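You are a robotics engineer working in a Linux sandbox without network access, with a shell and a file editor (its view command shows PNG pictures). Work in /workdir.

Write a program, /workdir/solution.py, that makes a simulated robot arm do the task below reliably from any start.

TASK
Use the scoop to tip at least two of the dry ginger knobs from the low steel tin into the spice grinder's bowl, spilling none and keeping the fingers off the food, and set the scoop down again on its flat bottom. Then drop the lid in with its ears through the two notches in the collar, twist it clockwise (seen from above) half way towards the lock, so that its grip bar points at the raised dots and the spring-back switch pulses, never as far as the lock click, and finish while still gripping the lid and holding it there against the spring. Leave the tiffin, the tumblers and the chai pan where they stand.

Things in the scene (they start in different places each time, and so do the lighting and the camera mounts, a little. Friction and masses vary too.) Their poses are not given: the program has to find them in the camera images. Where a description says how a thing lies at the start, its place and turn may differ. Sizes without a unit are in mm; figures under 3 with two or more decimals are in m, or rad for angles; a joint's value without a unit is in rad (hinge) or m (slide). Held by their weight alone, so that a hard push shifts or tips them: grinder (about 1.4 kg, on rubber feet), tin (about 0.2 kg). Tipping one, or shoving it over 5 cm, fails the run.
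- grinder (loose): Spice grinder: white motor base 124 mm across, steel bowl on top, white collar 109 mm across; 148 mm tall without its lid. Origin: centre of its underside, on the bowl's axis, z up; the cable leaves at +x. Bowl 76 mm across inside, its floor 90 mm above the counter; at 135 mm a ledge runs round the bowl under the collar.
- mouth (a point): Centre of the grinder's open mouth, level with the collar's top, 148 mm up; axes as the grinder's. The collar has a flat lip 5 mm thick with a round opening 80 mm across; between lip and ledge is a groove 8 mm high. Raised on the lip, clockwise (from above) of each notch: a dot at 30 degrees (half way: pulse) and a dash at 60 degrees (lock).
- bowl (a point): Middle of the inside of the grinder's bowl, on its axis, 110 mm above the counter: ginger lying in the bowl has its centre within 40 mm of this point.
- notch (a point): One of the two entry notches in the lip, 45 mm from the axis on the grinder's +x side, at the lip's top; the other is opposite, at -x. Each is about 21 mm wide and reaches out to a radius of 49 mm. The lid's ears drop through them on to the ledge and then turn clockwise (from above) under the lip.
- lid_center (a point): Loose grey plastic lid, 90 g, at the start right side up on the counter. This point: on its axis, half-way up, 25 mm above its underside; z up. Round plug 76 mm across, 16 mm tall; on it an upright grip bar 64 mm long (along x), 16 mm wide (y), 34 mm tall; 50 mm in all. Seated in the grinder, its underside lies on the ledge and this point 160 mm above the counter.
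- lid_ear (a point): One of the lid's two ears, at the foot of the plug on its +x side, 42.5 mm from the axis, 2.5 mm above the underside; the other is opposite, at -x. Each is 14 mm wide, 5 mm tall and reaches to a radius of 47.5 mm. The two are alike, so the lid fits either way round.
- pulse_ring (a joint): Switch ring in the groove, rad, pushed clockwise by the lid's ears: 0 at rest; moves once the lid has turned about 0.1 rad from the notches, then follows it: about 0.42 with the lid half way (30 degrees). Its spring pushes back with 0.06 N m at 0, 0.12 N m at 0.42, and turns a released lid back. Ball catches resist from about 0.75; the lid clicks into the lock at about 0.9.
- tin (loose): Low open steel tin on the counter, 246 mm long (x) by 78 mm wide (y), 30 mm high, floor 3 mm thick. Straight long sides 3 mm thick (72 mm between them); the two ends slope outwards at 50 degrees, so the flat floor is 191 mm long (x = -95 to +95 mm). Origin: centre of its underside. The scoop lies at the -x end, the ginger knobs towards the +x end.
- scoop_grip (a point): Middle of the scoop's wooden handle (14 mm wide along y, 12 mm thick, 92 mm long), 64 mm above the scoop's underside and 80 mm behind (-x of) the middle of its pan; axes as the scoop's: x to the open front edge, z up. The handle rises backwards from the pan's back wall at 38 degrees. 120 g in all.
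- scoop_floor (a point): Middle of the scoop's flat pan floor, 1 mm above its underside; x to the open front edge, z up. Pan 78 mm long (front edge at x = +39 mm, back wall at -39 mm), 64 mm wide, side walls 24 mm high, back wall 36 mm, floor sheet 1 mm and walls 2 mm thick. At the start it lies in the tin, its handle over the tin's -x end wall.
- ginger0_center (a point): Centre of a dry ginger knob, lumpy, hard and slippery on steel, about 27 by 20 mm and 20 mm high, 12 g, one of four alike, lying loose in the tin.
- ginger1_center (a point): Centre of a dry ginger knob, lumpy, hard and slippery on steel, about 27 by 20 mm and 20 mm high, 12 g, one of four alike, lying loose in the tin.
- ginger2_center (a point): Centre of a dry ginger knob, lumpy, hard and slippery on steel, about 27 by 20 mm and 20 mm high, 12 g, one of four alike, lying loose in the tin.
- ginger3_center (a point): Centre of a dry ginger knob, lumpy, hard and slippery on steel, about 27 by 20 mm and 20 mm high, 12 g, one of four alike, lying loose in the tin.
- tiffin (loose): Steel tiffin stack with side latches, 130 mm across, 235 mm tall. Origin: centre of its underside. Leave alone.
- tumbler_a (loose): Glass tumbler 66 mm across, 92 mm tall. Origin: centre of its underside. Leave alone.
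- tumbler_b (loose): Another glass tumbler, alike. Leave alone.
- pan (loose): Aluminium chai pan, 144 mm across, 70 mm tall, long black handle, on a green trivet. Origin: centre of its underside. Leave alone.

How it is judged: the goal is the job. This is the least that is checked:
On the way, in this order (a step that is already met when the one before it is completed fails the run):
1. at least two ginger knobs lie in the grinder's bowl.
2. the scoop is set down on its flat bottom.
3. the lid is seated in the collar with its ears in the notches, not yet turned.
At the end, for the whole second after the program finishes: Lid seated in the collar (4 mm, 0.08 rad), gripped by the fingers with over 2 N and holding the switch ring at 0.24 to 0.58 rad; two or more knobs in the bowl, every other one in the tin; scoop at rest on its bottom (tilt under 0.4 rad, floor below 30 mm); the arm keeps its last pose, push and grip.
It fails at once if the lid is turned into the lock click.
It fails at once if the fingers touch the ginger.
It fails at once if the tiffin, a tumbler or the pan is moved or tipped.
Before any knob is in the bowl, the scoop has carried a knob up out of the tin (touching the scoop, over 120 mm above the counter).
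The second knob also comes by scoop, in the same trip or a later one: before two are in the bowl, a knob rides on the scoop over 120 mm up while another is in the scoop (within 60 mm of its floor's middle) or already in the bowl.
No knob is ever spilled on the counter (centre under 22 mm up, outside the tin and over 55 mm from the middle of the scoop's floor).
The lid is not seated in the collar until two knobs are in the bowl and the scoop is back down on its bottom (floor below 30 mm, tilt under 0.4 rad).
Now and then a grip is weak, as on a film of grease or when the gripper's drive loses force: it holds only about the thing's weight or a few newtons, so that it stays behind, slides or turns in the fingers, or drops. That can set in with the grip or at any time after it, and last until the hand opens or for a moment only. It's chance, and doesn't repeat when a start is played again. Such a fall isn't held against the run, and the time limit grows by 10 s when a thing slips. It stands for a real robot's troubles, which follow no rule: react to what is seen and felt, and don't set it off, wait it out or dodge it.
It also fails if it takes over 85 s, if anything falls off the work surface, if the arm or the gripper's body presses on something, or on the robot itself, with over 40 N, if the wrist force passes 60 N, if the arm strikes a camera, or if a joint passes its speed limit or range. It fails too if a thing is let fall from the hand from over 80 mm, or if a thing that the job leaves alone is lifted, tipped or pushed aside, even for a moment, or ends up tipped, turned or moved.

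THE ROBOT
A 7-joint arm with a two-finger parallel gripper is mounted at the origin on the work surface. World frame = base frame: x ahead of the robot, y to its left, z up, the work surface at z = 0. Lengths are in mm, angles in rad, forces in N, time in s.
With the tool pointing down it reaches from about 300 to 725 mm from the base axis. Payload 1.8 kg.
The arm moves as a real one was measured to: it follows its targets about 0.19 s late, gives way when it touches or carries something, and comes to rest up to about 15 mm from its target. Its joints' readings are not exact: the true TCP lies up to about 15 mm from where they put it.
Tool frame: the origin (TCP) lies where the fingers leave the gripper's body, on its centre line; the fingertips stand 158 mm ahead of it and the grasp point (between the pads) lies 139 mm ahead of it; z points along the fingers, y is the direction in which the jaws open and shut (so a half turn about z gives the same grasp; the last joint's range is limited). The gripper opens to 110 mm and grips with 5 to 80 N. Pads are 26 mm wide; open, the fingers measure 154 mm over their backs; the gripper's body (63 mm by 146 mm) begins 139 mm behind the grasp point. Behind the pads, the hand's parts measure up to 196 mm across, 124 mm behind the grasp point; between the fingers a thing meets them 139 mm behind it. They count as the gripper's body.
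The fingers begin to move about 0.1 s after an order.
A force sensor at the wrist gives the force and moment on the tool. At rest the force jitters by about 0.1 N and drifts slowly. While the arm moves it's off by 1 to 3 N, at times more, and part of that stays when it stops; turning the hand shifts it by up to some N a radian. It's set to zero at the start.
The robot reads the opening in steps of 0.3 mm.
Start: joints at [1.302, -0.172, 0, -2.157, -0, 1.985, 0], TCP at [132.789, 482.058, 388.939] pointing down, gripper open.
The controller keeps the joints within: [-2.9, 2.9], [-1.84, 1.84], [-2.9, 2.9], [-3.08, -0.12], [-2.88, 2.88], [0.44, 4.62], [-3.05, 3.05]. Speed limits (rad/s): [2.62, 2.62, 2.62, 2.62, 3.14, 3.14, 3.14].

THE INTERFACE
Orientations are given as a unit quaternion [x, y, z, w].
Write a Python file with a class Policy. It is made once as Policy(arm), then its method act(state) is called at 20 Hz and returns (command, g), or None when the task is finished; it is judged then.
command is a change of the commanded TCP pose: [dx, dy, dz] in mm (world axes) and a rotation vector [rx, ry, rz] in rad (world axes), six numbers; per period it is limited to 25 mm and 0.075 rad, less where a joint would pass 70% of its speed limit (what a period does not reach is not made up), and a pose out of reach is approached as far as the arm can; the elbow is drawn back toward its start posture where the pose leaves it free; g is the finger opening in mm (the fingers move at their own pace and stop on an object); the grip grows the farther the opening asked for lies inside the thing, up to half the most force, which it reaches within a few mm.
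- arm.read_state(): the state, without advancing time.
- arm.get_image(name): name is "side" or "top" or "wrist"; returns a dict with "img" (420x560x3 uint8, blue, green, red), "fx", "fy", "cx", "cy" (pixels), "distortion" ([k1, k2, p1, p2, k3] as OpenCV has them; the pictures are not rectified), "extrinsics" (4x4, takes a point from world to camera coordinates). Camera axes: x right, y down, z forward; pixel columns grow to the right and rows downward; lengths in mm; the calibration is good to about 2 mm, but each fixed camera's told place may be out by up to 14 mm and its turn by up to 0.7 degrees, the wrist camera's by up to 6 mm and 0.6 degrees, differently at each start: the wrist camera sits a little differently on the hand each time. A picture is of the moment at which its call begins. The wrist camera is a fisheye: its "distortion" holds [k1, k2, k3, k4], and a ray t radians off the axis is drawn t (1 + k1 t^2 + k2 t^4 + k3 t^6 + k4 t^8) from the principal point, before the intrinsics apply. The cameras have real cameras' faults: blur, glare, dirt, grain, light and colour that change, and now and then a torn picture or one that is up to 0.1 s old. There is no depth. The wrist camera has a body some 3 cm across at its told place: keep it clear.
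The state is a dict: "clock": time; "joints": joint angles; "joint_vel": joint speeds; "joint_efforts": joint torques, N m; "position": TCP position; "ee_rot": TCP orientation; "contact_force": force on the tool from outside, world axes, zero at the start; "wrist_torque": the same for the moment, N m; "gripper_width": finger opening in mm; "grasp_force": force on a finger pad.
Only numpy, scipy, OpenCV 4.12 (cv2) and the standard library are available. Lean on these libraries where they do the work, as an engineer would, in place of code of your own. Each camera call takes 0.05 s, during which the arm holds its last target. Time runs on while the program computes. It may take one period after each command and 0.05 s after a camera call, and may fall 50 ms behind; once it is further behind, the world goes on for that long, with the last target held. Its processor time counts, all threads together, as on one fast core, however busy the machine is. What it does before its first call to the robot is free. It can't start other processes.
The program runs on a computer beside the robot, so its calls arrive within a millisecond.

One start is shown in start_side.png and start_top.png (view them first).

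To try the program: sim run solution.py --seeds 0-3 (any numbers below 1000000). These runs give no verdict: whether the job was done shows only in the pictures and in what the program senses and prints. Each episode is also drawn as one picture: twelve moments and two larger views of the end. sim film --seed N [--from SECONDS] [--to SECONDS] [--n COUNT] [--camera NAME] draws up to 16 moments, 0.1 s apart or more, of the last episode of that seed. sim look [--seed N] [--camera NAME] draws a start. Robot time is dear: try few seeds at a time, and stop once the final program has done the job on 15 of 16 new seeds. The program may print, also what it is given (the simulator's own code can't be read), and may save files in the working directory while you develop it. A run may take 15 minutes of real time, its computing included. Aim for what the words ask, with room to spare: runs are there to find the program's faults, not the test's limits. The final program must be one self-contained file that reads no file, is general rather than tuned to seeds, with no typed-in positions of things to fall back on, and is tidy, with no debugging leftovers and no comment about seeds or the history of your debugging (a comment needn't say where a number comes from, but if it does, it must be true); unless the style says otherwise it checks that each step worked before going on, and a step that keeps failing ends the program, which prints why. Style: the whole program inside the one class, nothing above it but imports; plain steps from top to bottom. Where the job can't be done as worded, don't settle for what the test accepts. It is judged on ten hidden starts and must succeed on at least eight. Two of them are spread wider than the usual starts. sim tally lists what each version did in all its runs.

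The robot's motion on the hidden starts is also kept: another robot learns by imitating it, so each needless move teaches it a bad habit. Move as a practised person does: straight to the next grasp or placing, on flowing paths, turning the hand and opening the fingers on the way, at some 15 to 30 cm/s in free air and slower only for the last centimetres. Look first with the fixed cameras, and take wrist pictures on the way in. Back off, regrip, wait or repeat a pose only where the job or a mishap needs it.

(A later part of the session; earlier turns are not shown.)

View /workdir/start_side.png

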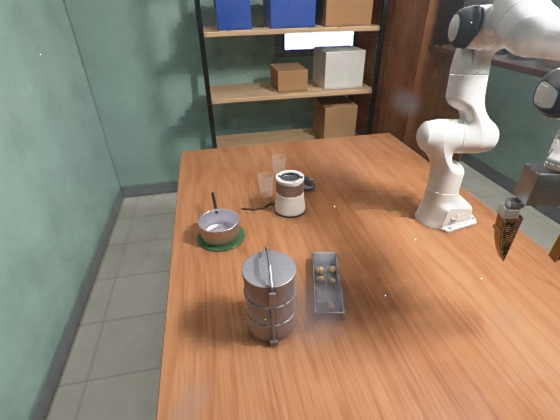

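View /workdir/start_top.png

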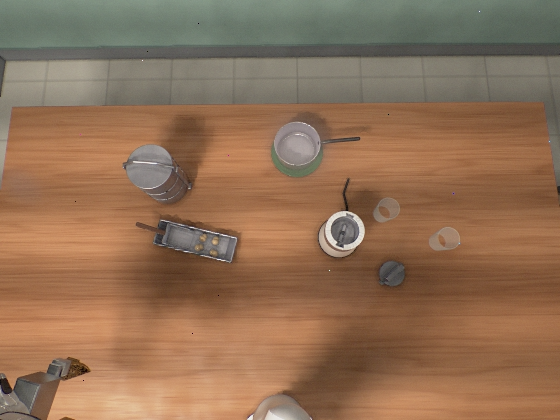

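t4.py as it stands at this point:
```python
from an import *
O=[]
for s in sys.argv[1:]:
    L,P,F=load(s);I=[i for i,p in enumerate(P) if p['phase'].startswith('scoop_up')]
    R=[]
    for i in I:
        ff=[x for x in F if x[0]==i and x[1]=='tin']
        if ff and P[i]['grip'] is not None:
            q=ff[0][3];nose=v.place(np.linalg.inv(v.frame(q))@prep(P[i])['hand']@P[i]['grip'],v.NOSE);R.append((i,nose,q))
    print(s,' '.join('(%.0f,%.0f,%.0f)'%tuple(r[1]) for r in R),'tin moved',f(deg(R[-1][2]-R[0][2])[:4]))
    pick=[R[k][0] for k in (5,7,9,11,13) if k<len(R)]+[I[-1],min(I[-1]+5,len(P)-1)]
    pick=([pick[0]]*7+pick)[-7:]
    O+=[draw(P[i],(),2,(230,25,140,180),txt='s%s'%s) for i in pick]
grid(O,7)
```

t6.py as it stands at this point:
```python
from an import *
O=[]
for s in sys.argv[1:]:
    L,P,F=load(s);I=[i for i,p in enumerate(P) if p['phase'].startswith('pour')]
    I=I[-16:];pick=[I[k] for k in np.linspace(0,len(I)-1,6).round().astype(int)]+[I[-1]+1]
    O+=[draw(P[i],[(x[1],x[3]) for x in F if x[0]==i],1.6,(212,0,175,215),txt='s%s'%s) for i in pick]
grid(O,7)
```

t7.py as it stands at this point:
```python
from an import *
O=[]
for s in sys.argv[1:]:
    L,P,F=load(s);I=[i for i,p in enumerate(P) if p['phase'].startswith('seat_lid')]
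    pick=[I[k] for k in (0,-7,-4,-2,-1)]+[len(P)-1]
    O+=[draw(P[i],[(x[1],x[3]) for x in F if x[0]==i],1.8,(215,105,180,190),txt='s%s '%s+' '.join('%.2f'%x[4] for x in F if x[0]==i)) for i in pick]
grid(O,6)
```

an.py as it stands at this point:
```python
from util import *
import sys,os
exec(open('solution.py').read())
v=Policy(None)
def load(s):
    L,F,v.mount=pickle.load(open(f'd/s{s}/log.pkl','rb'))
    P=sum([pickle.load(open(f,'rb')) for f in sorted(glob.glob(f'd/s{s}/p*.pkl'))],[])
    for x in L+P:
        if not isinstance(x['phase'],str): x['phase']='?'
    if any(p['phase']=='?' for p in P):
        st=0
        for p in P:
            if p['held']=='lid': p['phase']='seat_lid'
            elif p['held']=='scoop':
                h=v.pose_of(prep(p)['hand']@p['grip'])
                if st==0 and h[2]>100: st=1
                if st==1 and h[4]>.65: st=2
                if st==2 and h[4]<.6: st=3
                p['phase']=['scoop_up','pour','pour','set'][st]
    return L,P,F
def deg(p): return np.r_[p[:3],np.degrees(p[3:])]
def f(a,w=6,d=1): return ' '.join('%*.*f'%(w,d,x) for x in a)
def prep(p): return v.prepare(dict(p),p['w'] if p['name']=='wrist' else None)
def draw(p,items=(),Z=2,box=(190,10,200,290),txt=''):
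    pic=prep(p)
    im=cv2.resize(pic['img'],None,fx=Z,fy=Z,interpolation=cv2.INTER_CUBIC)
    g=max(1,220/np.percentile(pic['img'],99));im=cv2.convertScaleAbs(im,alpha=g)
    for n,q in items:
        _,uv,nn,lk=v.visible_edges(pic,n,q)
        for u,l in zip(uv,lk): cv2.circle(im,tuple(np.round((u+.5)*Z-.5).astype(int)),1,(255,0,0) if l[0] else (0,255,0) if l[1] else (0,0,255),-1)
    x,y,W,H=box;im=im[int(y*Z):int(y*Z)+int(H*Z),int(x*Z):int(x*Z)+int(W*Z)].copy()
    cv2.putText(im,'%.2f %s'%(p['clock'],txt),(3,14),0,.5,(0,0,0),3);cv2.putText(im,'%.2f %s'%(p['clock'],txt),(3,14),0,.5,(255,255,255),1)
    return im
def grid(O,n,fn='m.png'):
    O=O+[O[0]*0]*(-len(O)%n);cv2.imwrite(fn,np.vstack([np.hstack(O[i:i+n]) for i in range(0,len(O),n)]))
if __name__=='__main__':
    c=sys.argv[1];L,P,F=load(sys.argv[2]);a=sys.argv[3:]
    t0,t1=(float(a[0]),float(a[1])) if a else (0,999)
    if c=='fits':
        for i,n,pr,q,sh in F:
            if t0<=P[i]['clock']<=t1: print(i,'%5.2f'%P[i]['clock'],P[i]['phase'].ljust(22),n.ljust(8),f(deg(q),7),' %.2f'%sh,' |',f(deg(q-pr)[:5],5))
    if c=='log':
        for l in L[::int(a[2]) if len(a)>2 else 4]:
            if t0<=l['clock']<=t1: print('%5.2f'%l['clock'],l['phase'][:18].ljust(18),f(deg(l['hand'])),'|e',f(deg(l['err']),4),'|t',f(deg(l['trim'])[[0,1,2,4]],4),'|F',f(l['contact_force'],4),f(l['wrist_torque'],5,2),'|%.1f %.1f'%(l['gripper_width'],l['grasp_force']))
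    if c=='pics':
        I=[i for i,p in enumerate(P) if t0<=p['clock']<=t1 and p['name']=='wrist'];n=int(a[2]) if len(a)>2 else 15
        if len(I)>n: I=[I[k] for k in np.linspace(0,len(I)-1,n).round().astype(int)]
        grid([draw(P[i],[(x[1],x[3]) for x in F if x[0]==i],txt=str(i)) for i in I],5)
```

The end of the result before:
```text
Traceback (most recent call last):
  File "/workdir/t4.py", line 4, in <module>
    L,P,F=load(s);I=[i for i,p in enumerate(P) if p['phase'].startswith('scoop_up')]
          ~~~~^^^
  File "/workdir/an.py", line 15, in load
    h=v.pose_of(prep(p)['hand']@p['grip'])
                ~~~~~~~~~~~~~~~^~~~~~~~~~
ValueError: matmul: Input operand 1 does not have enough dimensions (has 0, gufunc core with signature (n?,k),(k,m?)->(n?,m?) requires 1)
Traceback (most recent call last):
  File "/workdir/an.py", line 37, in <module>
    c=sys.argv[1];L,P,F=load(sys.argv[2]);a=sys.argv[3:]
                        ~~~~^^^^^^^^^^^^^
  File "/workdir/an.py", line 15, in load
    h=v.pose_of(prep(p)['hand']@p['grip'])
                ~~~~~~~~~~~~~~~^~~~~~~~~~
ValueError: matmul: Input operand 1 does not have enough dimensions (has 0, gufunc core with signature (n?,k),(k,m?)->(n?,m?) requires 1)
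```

```bash
cd /workdir; sed -i "s/elif p\['held'\]=='scoop':/elif p['held']=='scoop' and p['grip'] is not None:/" an.py
python3 t4.py 4 5 6 7 && cp m.png m1.png && python3 t6.py 4 5 6 7 && cp m.png m2.png && python3 t7.py 4 5 6 7; python3 an.py log 5 5 40 5
```

View /workdir/m1.png

View /workdir/m2.png

View /workdir/m.png

```text
4 (-14,3,4) (-14,4,7) (-9,5,7) (7,4,6) (31,4,5) (49,3,2) (67,-1,-1) (85,-1,2) (91,-1,2) (93,-1,3) (95,-1,6) (100,-4,11) (102,-4,16) (104,-3,25) (102,-2,34) (97,-3,37) tin moved   -3.7  -14.5    0.7   -0.7
5 (-15,2,3) (-16,2,1) (-9,3,1) (9,3,2) (32,3,1) (49,2,0) (66,-0,1) (82,-1,3) (92,-1,3) (93,-1,4) (94,-1,6) (100,-2,10) (101,-2,13) (104,-2,18) (103,-3,28) (98,-4,34) tin moved   -3.7  -16.0    1.8   -2.4
6 (-14,-3,4) (-14,-4,6) (-9,-3,6) (10,2,5) (31,4,4) (51,4,3) (69,2,4) (84,-1,2) (94,-3,4) (93,-2,0) (94,-2,1) (99,-3,9) (102,-3,13) (104,-3,18) (104,-3,31) (100,-2,40) tin moved   -3.2  -10.6   -1.1   -0.2
7 (-13,8,4) (-12,6,7) (-6,5,7) (12,4,8) (33,3,5) (47,2,5) (63,-1,-1) (83,-3,2) (94,-3,4) (94,-3,4) (95,-2,6) (96,-4,7) (98,-3,11) (101,-4,18) (103,-3,27) (99,-2,36) tin moved   -0.4  -11.0   -0.4    0.2
 5.07 grip_scoop/reach/s  545.7  340.6   66.8 -106.5  -15.0   -0.4 |e  1.8 -1.6  3.7  0.0  0.0  0.4 |t  2.8 -0.3  3.1  0.3 |F  0.6 -1.0  0.0  0.49 -0.37 -0.03 |44.1 0.0
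 5.32 grip_scoop/close_o  547.9  339.8   66.7 -106.4  -14.9   -0.1 |e -0.4 -0.8  3.1 -0.1 -0.0  0.2 |t  2.9 -1.0  5.0  0.3 |F  0.9 -1.2  0.3  0.48 -0.38 -0.04 |44.1 0.0
 5.62 ?                   548.0  340.3   67.2 -106.4  -14.9   -0.0 |e -0.5 -1.3  2.6 -0.1 -0.0  0.1 |t  2.5 -1.7  6.1  0.3 |F  0.9 -1.6 -1.0  0.55 -0.41 -0.05 |11.7 39.8
 5.97 ?                   549.4  335.3   68.2 -106.3  -14.9    0.5 |e -5.4 -3.7  1.4  0.2  0.1 -0.5 |t  0.1 -4.2  6.1  0.3 |F -0.2 -0.5 -0.9  0.95 -0.21 -0.11 |11.7 39.8
 6.32 ?                   540.7  304.6   67.6 -105.7  -15.1    0.4 |e -6.6 -0.5  1.4  0.6  0.3 -0.4 |t -5.1 -6.3  6.1  0.3 |F -0.4 -0.4 -1.9  0.85 -0.26 -0.12 |11.7 39.8
 6.62 ?                   530.5  275.0   68.6 -105.4  -15.0    0.1 |e -2.8  3.1  0.5  0.1  0.4 -0.1 |t -8.4 -4.4  6.1  0.3 |F  1.3 -0.6 -1.7  0.73 -0.43 -0.04 |11.7 39.8
 6.97 ?                   518.3  247.0   68.9 -105.5  -15.2   -0.1 |e  1.6  0.7  0.5 -0.1  0.3  0.1 |t -8.2 -3.2  6.1  0.3 |F  1.1 -1.0 -2.2  0.84 -0.55  0.00 |11.7 39.8
 7.27 ?                   514.5  232.5   69.4 -105.8  -14.8    0.0 |e  0.8 -1.0 -0.3 -0.1 -0.0 -0.1 |t -7.2 -3.3  6.1  0.3 |F  1.6 -0.2 -0.8  1.19 -0.53 -0.05 |11.7 39.8
 7.62 ?                   512.1  229.3   69.9 -105.5  -15.1    0.1 |e  2.7 -0.1 -2.4 -0.5 -1.1 -0.1 |t -5.8 -4.0  4.5 -0.2 |F  1.8  0.0 -0.9  1.25 -0.75  0.06 |11.7 39.8
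 7.97 ?                   505.6  222.1   64.6 -105.7  -20.9   -0.4 |e  8.4  4.1 -1.4 -0.6 -0.9  0.3 |t -0.9 -0.7  2.5 -1.2 |F  2.1  0.0 -1.1  1.17 -0.73  0.07 |11.7 39.8
 8.27 ?                   507.0  222.7   58.4 -106.4  -26.6   -0.7 |e  6.7  3.4  1.2 -0.3 -0.3  0.5 |t  3.6  1.6  3.0 -1.5 |F  1.4 -0.7 -2.0  1.38 -0.77  0.06 |11.7 39.8
 8.62 ?                   510.2  229.4   54.6 -107.0  -35.7   -1.0 |e  4.2  1.1 -1.0 -0.3 -0.2  0.6 |t  8.4  4.7  1.8 -1.7 |F  1.3  1.1 -1.3  1.65 -0.80  0.02 |11.7 39.8
 9.02 ?                   516.7  234.6   45.8 -107.5  -41.6   -0.3 |e -2.2 -3.3  6.5  0.2  0.8 -0.1 |t  8.7  2.6  5.8 -1.3 |F  0.5 -0.0 -1.5  1.77 -0.74 -0.04 |11.7 39.9
 9.27 ?                   521.1  234.8   61.4 -108.1  -41.2    0.3 |e -6.7 -3.6 12.6  0.9  0.8 -0.7 |t  5.5  0.5  9.5 -0.8 |F  0.1 -0.3 -3.5  2.17 -0.65 -0.23 |11.7 39.9
 9.62 ?                   526.3  236.6  139.6 -108.0  -38.3    0.7 |e -11.9 -6.0  1.9  0.7  0.4 -1.0 |t  0.2 -4.3 13.8 -0.3 |F  1.6 -0.9 -0.1  1.68 -0.76  0.04 |11.7 39.9
 9.87 ?                   532.3  222.0  196.2 -107.9  -35.0    0.8 |e -7.2 -3.2 -9.8  0.3  0.4 -1.1 |t -3.5 -7.4 11.0 -0.0 |F  0.1  0.8  0.2  1.61 -0.55 -0.09 |11.7 39.9
10.22 ?                   556.7  165.9  216.0 -107.7  -33.9   -1.3 |e 10.3  9.2 -8.8  0.2  0.1  0.9 |t -3.3 -3.6  5.7  0.0 |F  1.6 -1.3 -1.1  1.38 -0.78  0.04 |11.7 39.9
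10.57 ?                   592.0  131.7  206.8 -107.3  -33.4   -0.9 |e  7.4  3.9  2.9 -0.2 -0.2  0.5 |t  1.9  0.9  5.1 -0.1 |F  1.5 -1.4 -1.5  1.39 -0.86  0.11 |11.7 39.9
10.87 ?                   610.4  131.8  211.5 -107.4  -29.4    0.2 |e -8.8 -4.2  4.7 -0.2  1.8 -0.5 |t  1.3  0.7  8.4  0.6 |F  1.0  0.0 -2.2  1.30 -0.61 -0.03 |11.7 39.9
11.22 ?                   615.4  113.6  236.8 -107.9  -15.2   -0.2 |e -17.6  3.2 -5.6  0.2  0.6  0.1 |t -3.9 -1.8  9.0  1.6 |F  1.5 -2.7 -1.3  0.52 -0.49 -0.01 |11.7 39.9
11.57 ?                   599.0  101.7  248.8 -107.8   -3.8   -0.4 |e -5.9  2.2 -2.5  0.0  0.1  0.5 |t -9.1  2.5  4.7  1.7 |F  1.2 -1.3 -1.9  0.25 -0.34 -0.07 |11.7 39.9
11.87 ?                   587.6   90.0  259.1 -107.7    6.5   -0.5 |e -0.4 -2.8  3.3  0.0  0.6  0.7 |t -10.6  0.2  6.4  2.0 |F  0.8 -2.1 -1.1 -0.43 -0.07 -0.09 |11.7 40.0
12.22 ?                   574.2   54.8  280.3 -107.8   20.9    0.3 |e  4.1  7.9 -3.3  0.3 -0.5  0.3 |t -9.2  3.2  5.5  1.9 |F  1.0 -4.1 -0.1 -1.23  0.18 -0.12 |11.7 40.0
12.57 ?                   566.7   47.5  278.3 -107.6   27.1    0.5 |e  5.5  0.8  1.4  0.0 -0.5  0.0 |t -4.2  6.2  4.7  1.5 |F  0.2 -3.0 -2.0 -1.40  0.30 -0.12 |11.7 40.0
12.92 ?                   568.0   53.8  277.0 -107.2   26.3    0.9 |e  5.8  1.0  2.3 -1.0 -2.1 -0.4 |t -0.1  5.7  6.3  0.6 |F  0.2 -5.4 -2.9 -1.46  0.19 -0.17 |11.7 40.0
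13.22 ?                   577.3   99.9  279.8 -107.2   12.4    1.5 |e  8.4 -6.3 -3.8 -1.1 -1.2 -1.1 |t  4.4  7.0  6.5 -0.2 |F  0.4 -0.4 -1.6 -0.42 -0.10 -0.14 |11.7 40.0
13.52 ?                   570.2  150.9  261.7 -107.7   -1.8    0.1 |e  3.9 -10.1  2.0 -0.6 -0.3  0.2 |t  8.4  2.5  4.9 -0.9 |F  0.9 -0.4 -0.8  0.15 -0.23 -0.09 |11.7 40.0
13.77 ?                   549.4  176.1  248.9 -108.7   -6.8   -0.0 |e -12.9 -4.9  5.2  0.2  0.6  0.4 |t  5.8 -1.1  8.4 -0.8 |F  1.9 -2.6 -1.2  0.13 -0.49 -0.04 |11.7 40.0
14.12 ?                   485.6  219.8  241.3 -108.8  -11.3    0.1 |e -15.7 -2.4 -7.8  0.2 -0.1  0.2 |t  0.6 -3.9  6.5 -0.6 |F  0.5 -0.8  1.6  0.41 -0.52 -0.02 |11.7 40.0
14.42 ?                   418.6  253.1  187.1 -108.2  -16.2   -0.1 |e  3.0 -2.5 -5.0 -0.1  0.8  0.1 |t -1.5 -5.3  2.1 -0.3 |F  0.7  0.0 -1.7  0.87 -0.22 -0.14 |11.7 40.0
14.67 ?                   401.8  258.6  129.3 -108.1  -16.7    0.2 |e  4.2  1.8  0.4  0.1  0.4 -0.3 |t  1.4 -5.4  0.2  0.1 |F  0.2 -0.7 -1.3  0.79 -0.38 -0.07 |11.7 40.0
14.92 ?                   402.9  254.3   84.4 -108.2  -16.1   -0.2 |e  0.8  6.0  4.6  0.2  0.4  0.1 |t  2.7 -2.3  0.2  0.4 |F  1.6 -1.7 -2.2  0.67 -0.49 -0.03 |11.7 40.0
15.17 ?                   404.3  256.7   68.8 -108.1  -15.6   -0.2 |e -0.8  3.2  2.3  0.2  0.0  0.1 |t  2.5  0.6  0.2  0.5 |F  0.7 -1.4 -1.1  0.65 -0.47 -0.03 |11.7 40.0
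15.42 ?                   403.6  260.2   61.8 -108.0  -15.3    0.1 |e -0.1 -0.3 -1.2  0.1 -0.2 -0.1 |t  2.2  1.2  0.2  0.4 |F  0.1 -0.6  7.5 -0.41  0.05 -0.13 |11.7 40.1
15.67 ?                   403.5  259.5   60.7 -108.1  -15.5    0.3 |e  0.1  0.4 -4.6  0.2  0.1 -0.3 |t  2.1  1.1  0.2  0.4 |F  1.0 -1.7 -0.0  0.51 -0.39 -0.04 |35.1 0.0
15.97 ?                   403.9  257.9   60.0 -108.3  -15.7    0.3 |e -0.1  2.4  3.7  0.2  0.3 -0.1 |t  2.1  2.6  1.0  0.6 |F  0.8 -1.6 -0.1  0.52 -0.39 -0.03 |44.1 0.0
16.22 ?                   406.8  261.7   78.9 -108.4  -15.4    0.8 |e -3.1 -1.5 12.9  0.3 -0.0 -0.6 |t  1.1  2.7  4.8  0.6 |F  1.0 -1.8 -1.6  0.56 -0.38 -0.04 |44.1 0.0
16.47 ?                   409.0  260.5  140.1 -108.5  -15.2    0.9 |e -4.6 -3.7  4.6  0.4 -0.1 -0.7 |t -1.6  0.8  8.3  0.6 |F  2.1 -0.1  0.5  0.57 -0.36 -0.05 |44.1 0.0
16.72 ?                   410.8  240.0  193.3 -108.7  -14.7    0.8 |e -2.1 -1.6 -7.5  0.3 -0.2 -0.6 |t -3.7 -0.8  6.5  0.5 |F  0.3 -1.0  1.5  0.42 -0.21 -0.07 |44.1 0.0
16.97 ?                   418.2  204.1  201.0 -109.2  -14.3   -0.0 |e -1.6 -1.6 -6.4  0.0  0.4  0.2 |t -5.3 -2.3  2.8  0.4 |F  1.7 -0.5  1.2  0.49 -0.34 -0.05 |44.1 0.0
17.22 ?                   429.9  151.4  192.9 -110.2  -13.3   -0.9 |e -1.9  0.2  1.8  0.0  0.6  1.0 |t -6.0 -2.6  2.1  0.9 |F  2.3 -1.3 -0.9  0.45 -0.42 -0.04 |44.1 0.0
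17.47 ?                   443.6   86.0  194.9 -111.5  -11.2   -0.4 |e -1.5  2.7 -0.3  0.1  0.2  0.5 |t -7.4 -1.4  2.9  1.1 |F  0.6 -1.4 -0.2  0.32 -0.37 -0.05 |44.1 0.0
17.72 ?                   455.3   15.4  197.4 -112.8   -9.0    0.0 |e  2.7  2.2 -2.7  0.0 -0.3  0.1 |t -6.8  0.2  1.5  1.0 |F  1.0 -1.7 -0.6  0.21 -0.31 -0.06 |44.1 0.0
17.97 ?                   466.9  -58.9  196.5 -114.1   -7.0    0.5 |e  7.9  1.6 -1.9 -0.2 -0.4 -0.5 |t -3.8  1.2  0.1  0.8 |F  0.3 -1.9 -1.0  0.13 -0.25 -0.05 |44.1 0.0
18.22 ?                   478.0 -128.6  194.7 -115.8   -4.9    0.3 |e 13.3 -2.8 -0.1  0.1 -0.6 -0.2 |t -0.0  1.2 -0.4  0.6 |F -0.7 -2.5 -0.0  0.03 -0.20 -0.07 |44.1 0.0
18.47 ?                   496.2 -195.9  195.4 -117.3   -3.2    0.3 |e 10.5 -4.3 -0.8  0.2 -0.6 -0.2 |t  3.7 -1.6 -0.7  0.2 |F  2.1 -2.3  0.1 -0.06 -0.18 -0.07 |44.1 0.0
18.82 ?                   519.7 -275.4  192.5 -118.5   -1.8    0.4 |e  4.2 -4.4  2.0  0.1  0.0 -0.4 |t  8.3 -4.0 -0.3  0.0 |F  1.2 -1.1 -0.1 -0.11 -0.18 -0.07 |44.1 0.0
19.12 ?                   531.2 -337.1  191.9 -118.6   -1.0   -0.1 |e  2.1  1.7  1.4  0.2  0.4  0.1 |t 10.4 -5.3  1.2  0.2 |F  0.4 -1.9 -0.8 -0.21 -0.13 -0.06 |44.1 0.0
19.47 ?                   539.6 -373.1  184.7 -118.1   -0.3   -0.2 |e -2.8  5.7 -0.4 -0.1  0.3  0.2 |t  9.9 -0.9  1.4  0.4 |F  0.5 -2.2  0.3 -0.31 -0.18 -0.08 |44.1 0.0
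19.82 ?                   544.0 -368.5  149.2 -117.7   -0.0   -0.5 |e -7.4 -0.4 -4.8 -0.7  0.0  0.5 |t  5.8 -0.1 -1.8  0.5 |F  1.6 -1.3  0.2 -0.22 -0.25 -0.09 |44.1 0.0
20.12 ?                   537.9 -368.1   96.4 -118.3   -0.0   -0.5 |e -1.5 -0.1  2.7 -0.2  0.0  0.5 |t  2.6 -0.3 -1.9  0.6 |F -0.4 -2.7  0.2 -0.20 -0.13 -0.08 |44.1 0.0
20.42 ?                   535.5 -366.6   57.2 -118.5   -0.0   -0.2 |e  0.9 -0.3  2.2 -0.0  0.0  0.2 |t  3.1 -0.4  0.3  0.6 |F  0.5 -2.0 -1.0 -0.20 -0.14 -0.08 |44.1 0.0
20.67 ?                   537.1 -364.4   41.1 -118.4    0.3   -0.0 |e -0.5 -1.5  2.6 -0.1 -0.3  0.0 |t  3.1 -1.0  1.8  0.5 |F  0.2 -2.2 -0.8 -0.19 -0.13 -0.08 |44.1 0.0
20.92 ?                   538.5 -364.6   39.7 -118.5    0.7    0.2 |e -1.8 -1.1  2.0 -0.0 -0.7 -0.2 |t  2.3 -1.9  3.1  0.1 |F  0.8 -2.3  0.9 -0.28 -0.23 -0.09 |34.8 0.2
21.27 ?                   538.8 -364.9   39.9 -118.2    0.7    0.3 |e -2.1 -0.8  4.3 -0.4 -0.7 -0.3 |t  0.5 -2.7  5.5 -0.5 |F  1.2 -2.0 -0.3 -0.22 -0.29 -0.09 |14.1 40.0
21.57 ?                   538.7 -369.6   70.3 -118.1   -0.6    0.3 |e -1.5  4.1 10.9 -0.4  0.7 -0.3 |t -0.6 -0.9 10.0 -0.3 |F -0.4 -1.0 -0.4 -0.17 -0.10 -0.09 |14.1 40.0
21.82 ?                   540.3 -366.4  129.3 -118.4    0.2    0.4 |e -2.5  1.2  2.3  0.1  0.2 -0.2 |t -2.2  0.9 13.2 -0.0 |F  2.4 -1.3 -0.8 -0.18 -0.12 -0.08 |14.1 40.0
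22.12 ?                   537.7 -360.1  196.7 -117.2    0.7    0.6 |e  1.0  1.3 -6.8  0.6  0.1 -0.3 |t -2.8  1.6  9.7 -0.0 |F  0.9 -1.7 -0.8 -0.33 -0.01 -0.08 |14.1 40.0
22.42 ?                   544.1 -331.0  217.4 -109.1    0.8    0.2 |e -3.8  2.9 -3.3  1.3 -0.0  0.1 |t -3.6  2.0  6.4  0.0 |F  1.3 -2.9  0.3 -0.42 -0.19 -0.09 |14.1 40.0
22.72 ?                   546.0 -277.1  213.5  -93.5    1.4   -0.6 |e -3.4  3.4  1.6  1.7 -0.6  0.9 |t -6.6  4.6  6.5 -0.3 |F  0.4 -1.7 -0.6 -0.29 -0.18 -0.10 |14.1 40.0
23.02 ?                   547.2 -204.1  216.3  -72.8    1.4    0.3 |e -2.1 -0.5 -1.2  1.4 -0.6  0.0 |t -8.6  7.2  6.7 -0.7 |F  1.9 -0.6 -2.1 -0.06 -0.20 -0.10 |14.1 40.0
23.32 ?                   544.0 -129.4  216.6  -50.5    1.3    0.5 |e  3.8 -1.4 -1.7  1.1 -0.5 -0.2 |t -7.6  6.5  5.1 -1.1 |F  0.0  0.5 -2.2  0.00 -0.18 -0.06 |14.1 40.0
23.62 ?                   543.6  -68.5  213.2  -31.3    1.4    0.5 |e  6.4 -3.2  1.4 -0.1 -0.5 -0.3 |t -3.4  4.2  5.3 -1.5 |F -1.3 -1.8 -1.5 -0.17 -0.15 -0.06 |14.1 40.0
23.97 ?                   550.1  -17.2  213.5  -15.3    0.7    0.6 |e  5.4 -6.0 -0.8 -1.7  0.1 -0.3 |t  1.2 -0.2  6.0 -1.7 |F  0.1 -0.2 -0.9  0.02 -0.07 -0.04 |14.1 40.0
24.32 ?                   556.9   -7.7  204.2  -11.7    0.2    0.3 |e  2.1 -0.2 -3.7 -1.3  0.6 -0.1 |t  3.8 -2.1  2.0 -1.0 |F  1.1 -0.2 -1.3 -0.05 -0.13 -0.03 |14.1 40.0
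24.62 ?                   557.3   -7.9  190.7  -12.2    1.1    0.4 |e  1.3  1.5  4.9 -1.1 -0.2 -0.1 |t  4.8 -1.3  3.6 -1.0 |F  1.2 -1.0 -2.0 -0.10 -0.15 -0.03 |14.1 40.0
24.87 ?                   559.2   -5.1  192.5  -12.9    0.8    0.4 |e -0.5 -0.9  3.8 -0.5  0.0 -0.1 |t  5.1 -1.2  6.4 -1.0 |F  1.5 -1.0 -1.4 -0.06 -0.17 -0.04 |14.1 40.0
25.12 ?                   561.1   -5.4  194.4  -13.2    0.6    0.4 |e -2.5 -0.6  2.0 -0.2  0.3 -0.1 |t  3.9 -1.9  8.0 -0.9 |F  1.4 -0.6 -0.8 -0.06 -0.17 -0.04 |14.1 40.0
25.37 ?                   561.3   -6.6  194.5  -13.4    0.6    0.4 |e -2.6  0.6  1.8 -0.1  0.3 -0.1 |t  2.3 -1.7  8.5 -0.7 |F  1.4 -0.8 -1.2 -0.08 -0.15 -0.04 |14.1 40.0
25.62 ?                   561.3   -6.0  194.5  -13.4    0.6    0.3 |e -2.6  0.0 -0.1 -0.0  0.3 -0.0 |t  0.7 -1.5  8.5 -0.5 |F  1.0 -0.7 -1.2 -0.06 -0.15 -0.03 |14.1 40.0
25.87 ?                   559.5   -6.3  192.6  -13.4    0.8    0.2 |e -0.9  0.2 -5.4 -0.0  0.1  0.0 |t -0.6 -1.5  8.5 -0.4 |F  1.6 -0.6 -0.6 -0.06 -0.19 -0.04 |14.1 40.0
26.12 ?                   556.9   -6.4  183.9  -13.5    1.1    0.2 |e  1.8  0.3 -6.6  0.0 -0.2  0.1 |t  0.5 -1.2  8.5 -0.6 |F  1.5 -0.5 -0.2 -0.00 -0.26 -0.04 |13.9 40.1
26.37 ?                   556.9   -5.9  174.3  -13.4    1.2    0.2 |e  1.7 -0.1 -5.7  0.0 -0.3  0.1 |t  1.5 -1.2  8.5 -0.7 |F -1.4 -0.6  5.2 -0.27  0.79 -0.06 |13.9 40.5
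26.67 ?                   557.1   -5.8  174.4  -14.1    1.1    0.1 |e  1.6 -0.2 -9.9 -0.3 -0.3  0.1 |t  1.5 -1.2  8.5 -0.7 |F -0.4  0.9  3.9  0.38  0.42  0.02 |13.9 40.3
26.92 ?                   558.2   -5.0  174.4  -21.4    0.9    0.0 |e  0.7 -0.6 -9.9 -0.5 -0.0  0.3 |t  1.5 -1.2  8.5 -0.7 |F  0.1  0.2  3.1  0.12  0.24  0.14 |14.1 40.4
27.17 ?                   558.3   -6.5  174.3  -33.3    0.9   -0.2 |e  0.9  1.3 -9.9 -0.5  0.0  0.5 |t  1.5 -1.2  8.5 -0.7 |F -0.8 -0.8  4.2 -0.03  0.52  0.15 |14.1 40.4
27.42 ?                   558.3   -6.8  174.3  -41.7    0.8   -0.3 |e  1.3  1.8 -9.8 -0.1  0.1  0.6 |t  1.5 -1.2  8.5 -0.7 |F -1.5 -1.4  5.3 -0.12  0.84  0.24 |14.1 40.4
27.67 ?                   558.3   -6.9  174.3  -43.5    0.8   -0.4 |e  1.3  1.9 -9.8  0.3  0.1  0.7 |t  1.5 -1.2  8.5 -0.7 |F -2.0 -1.2  6.3 -0.08  0.95  0.25 |14.1 40.5
```

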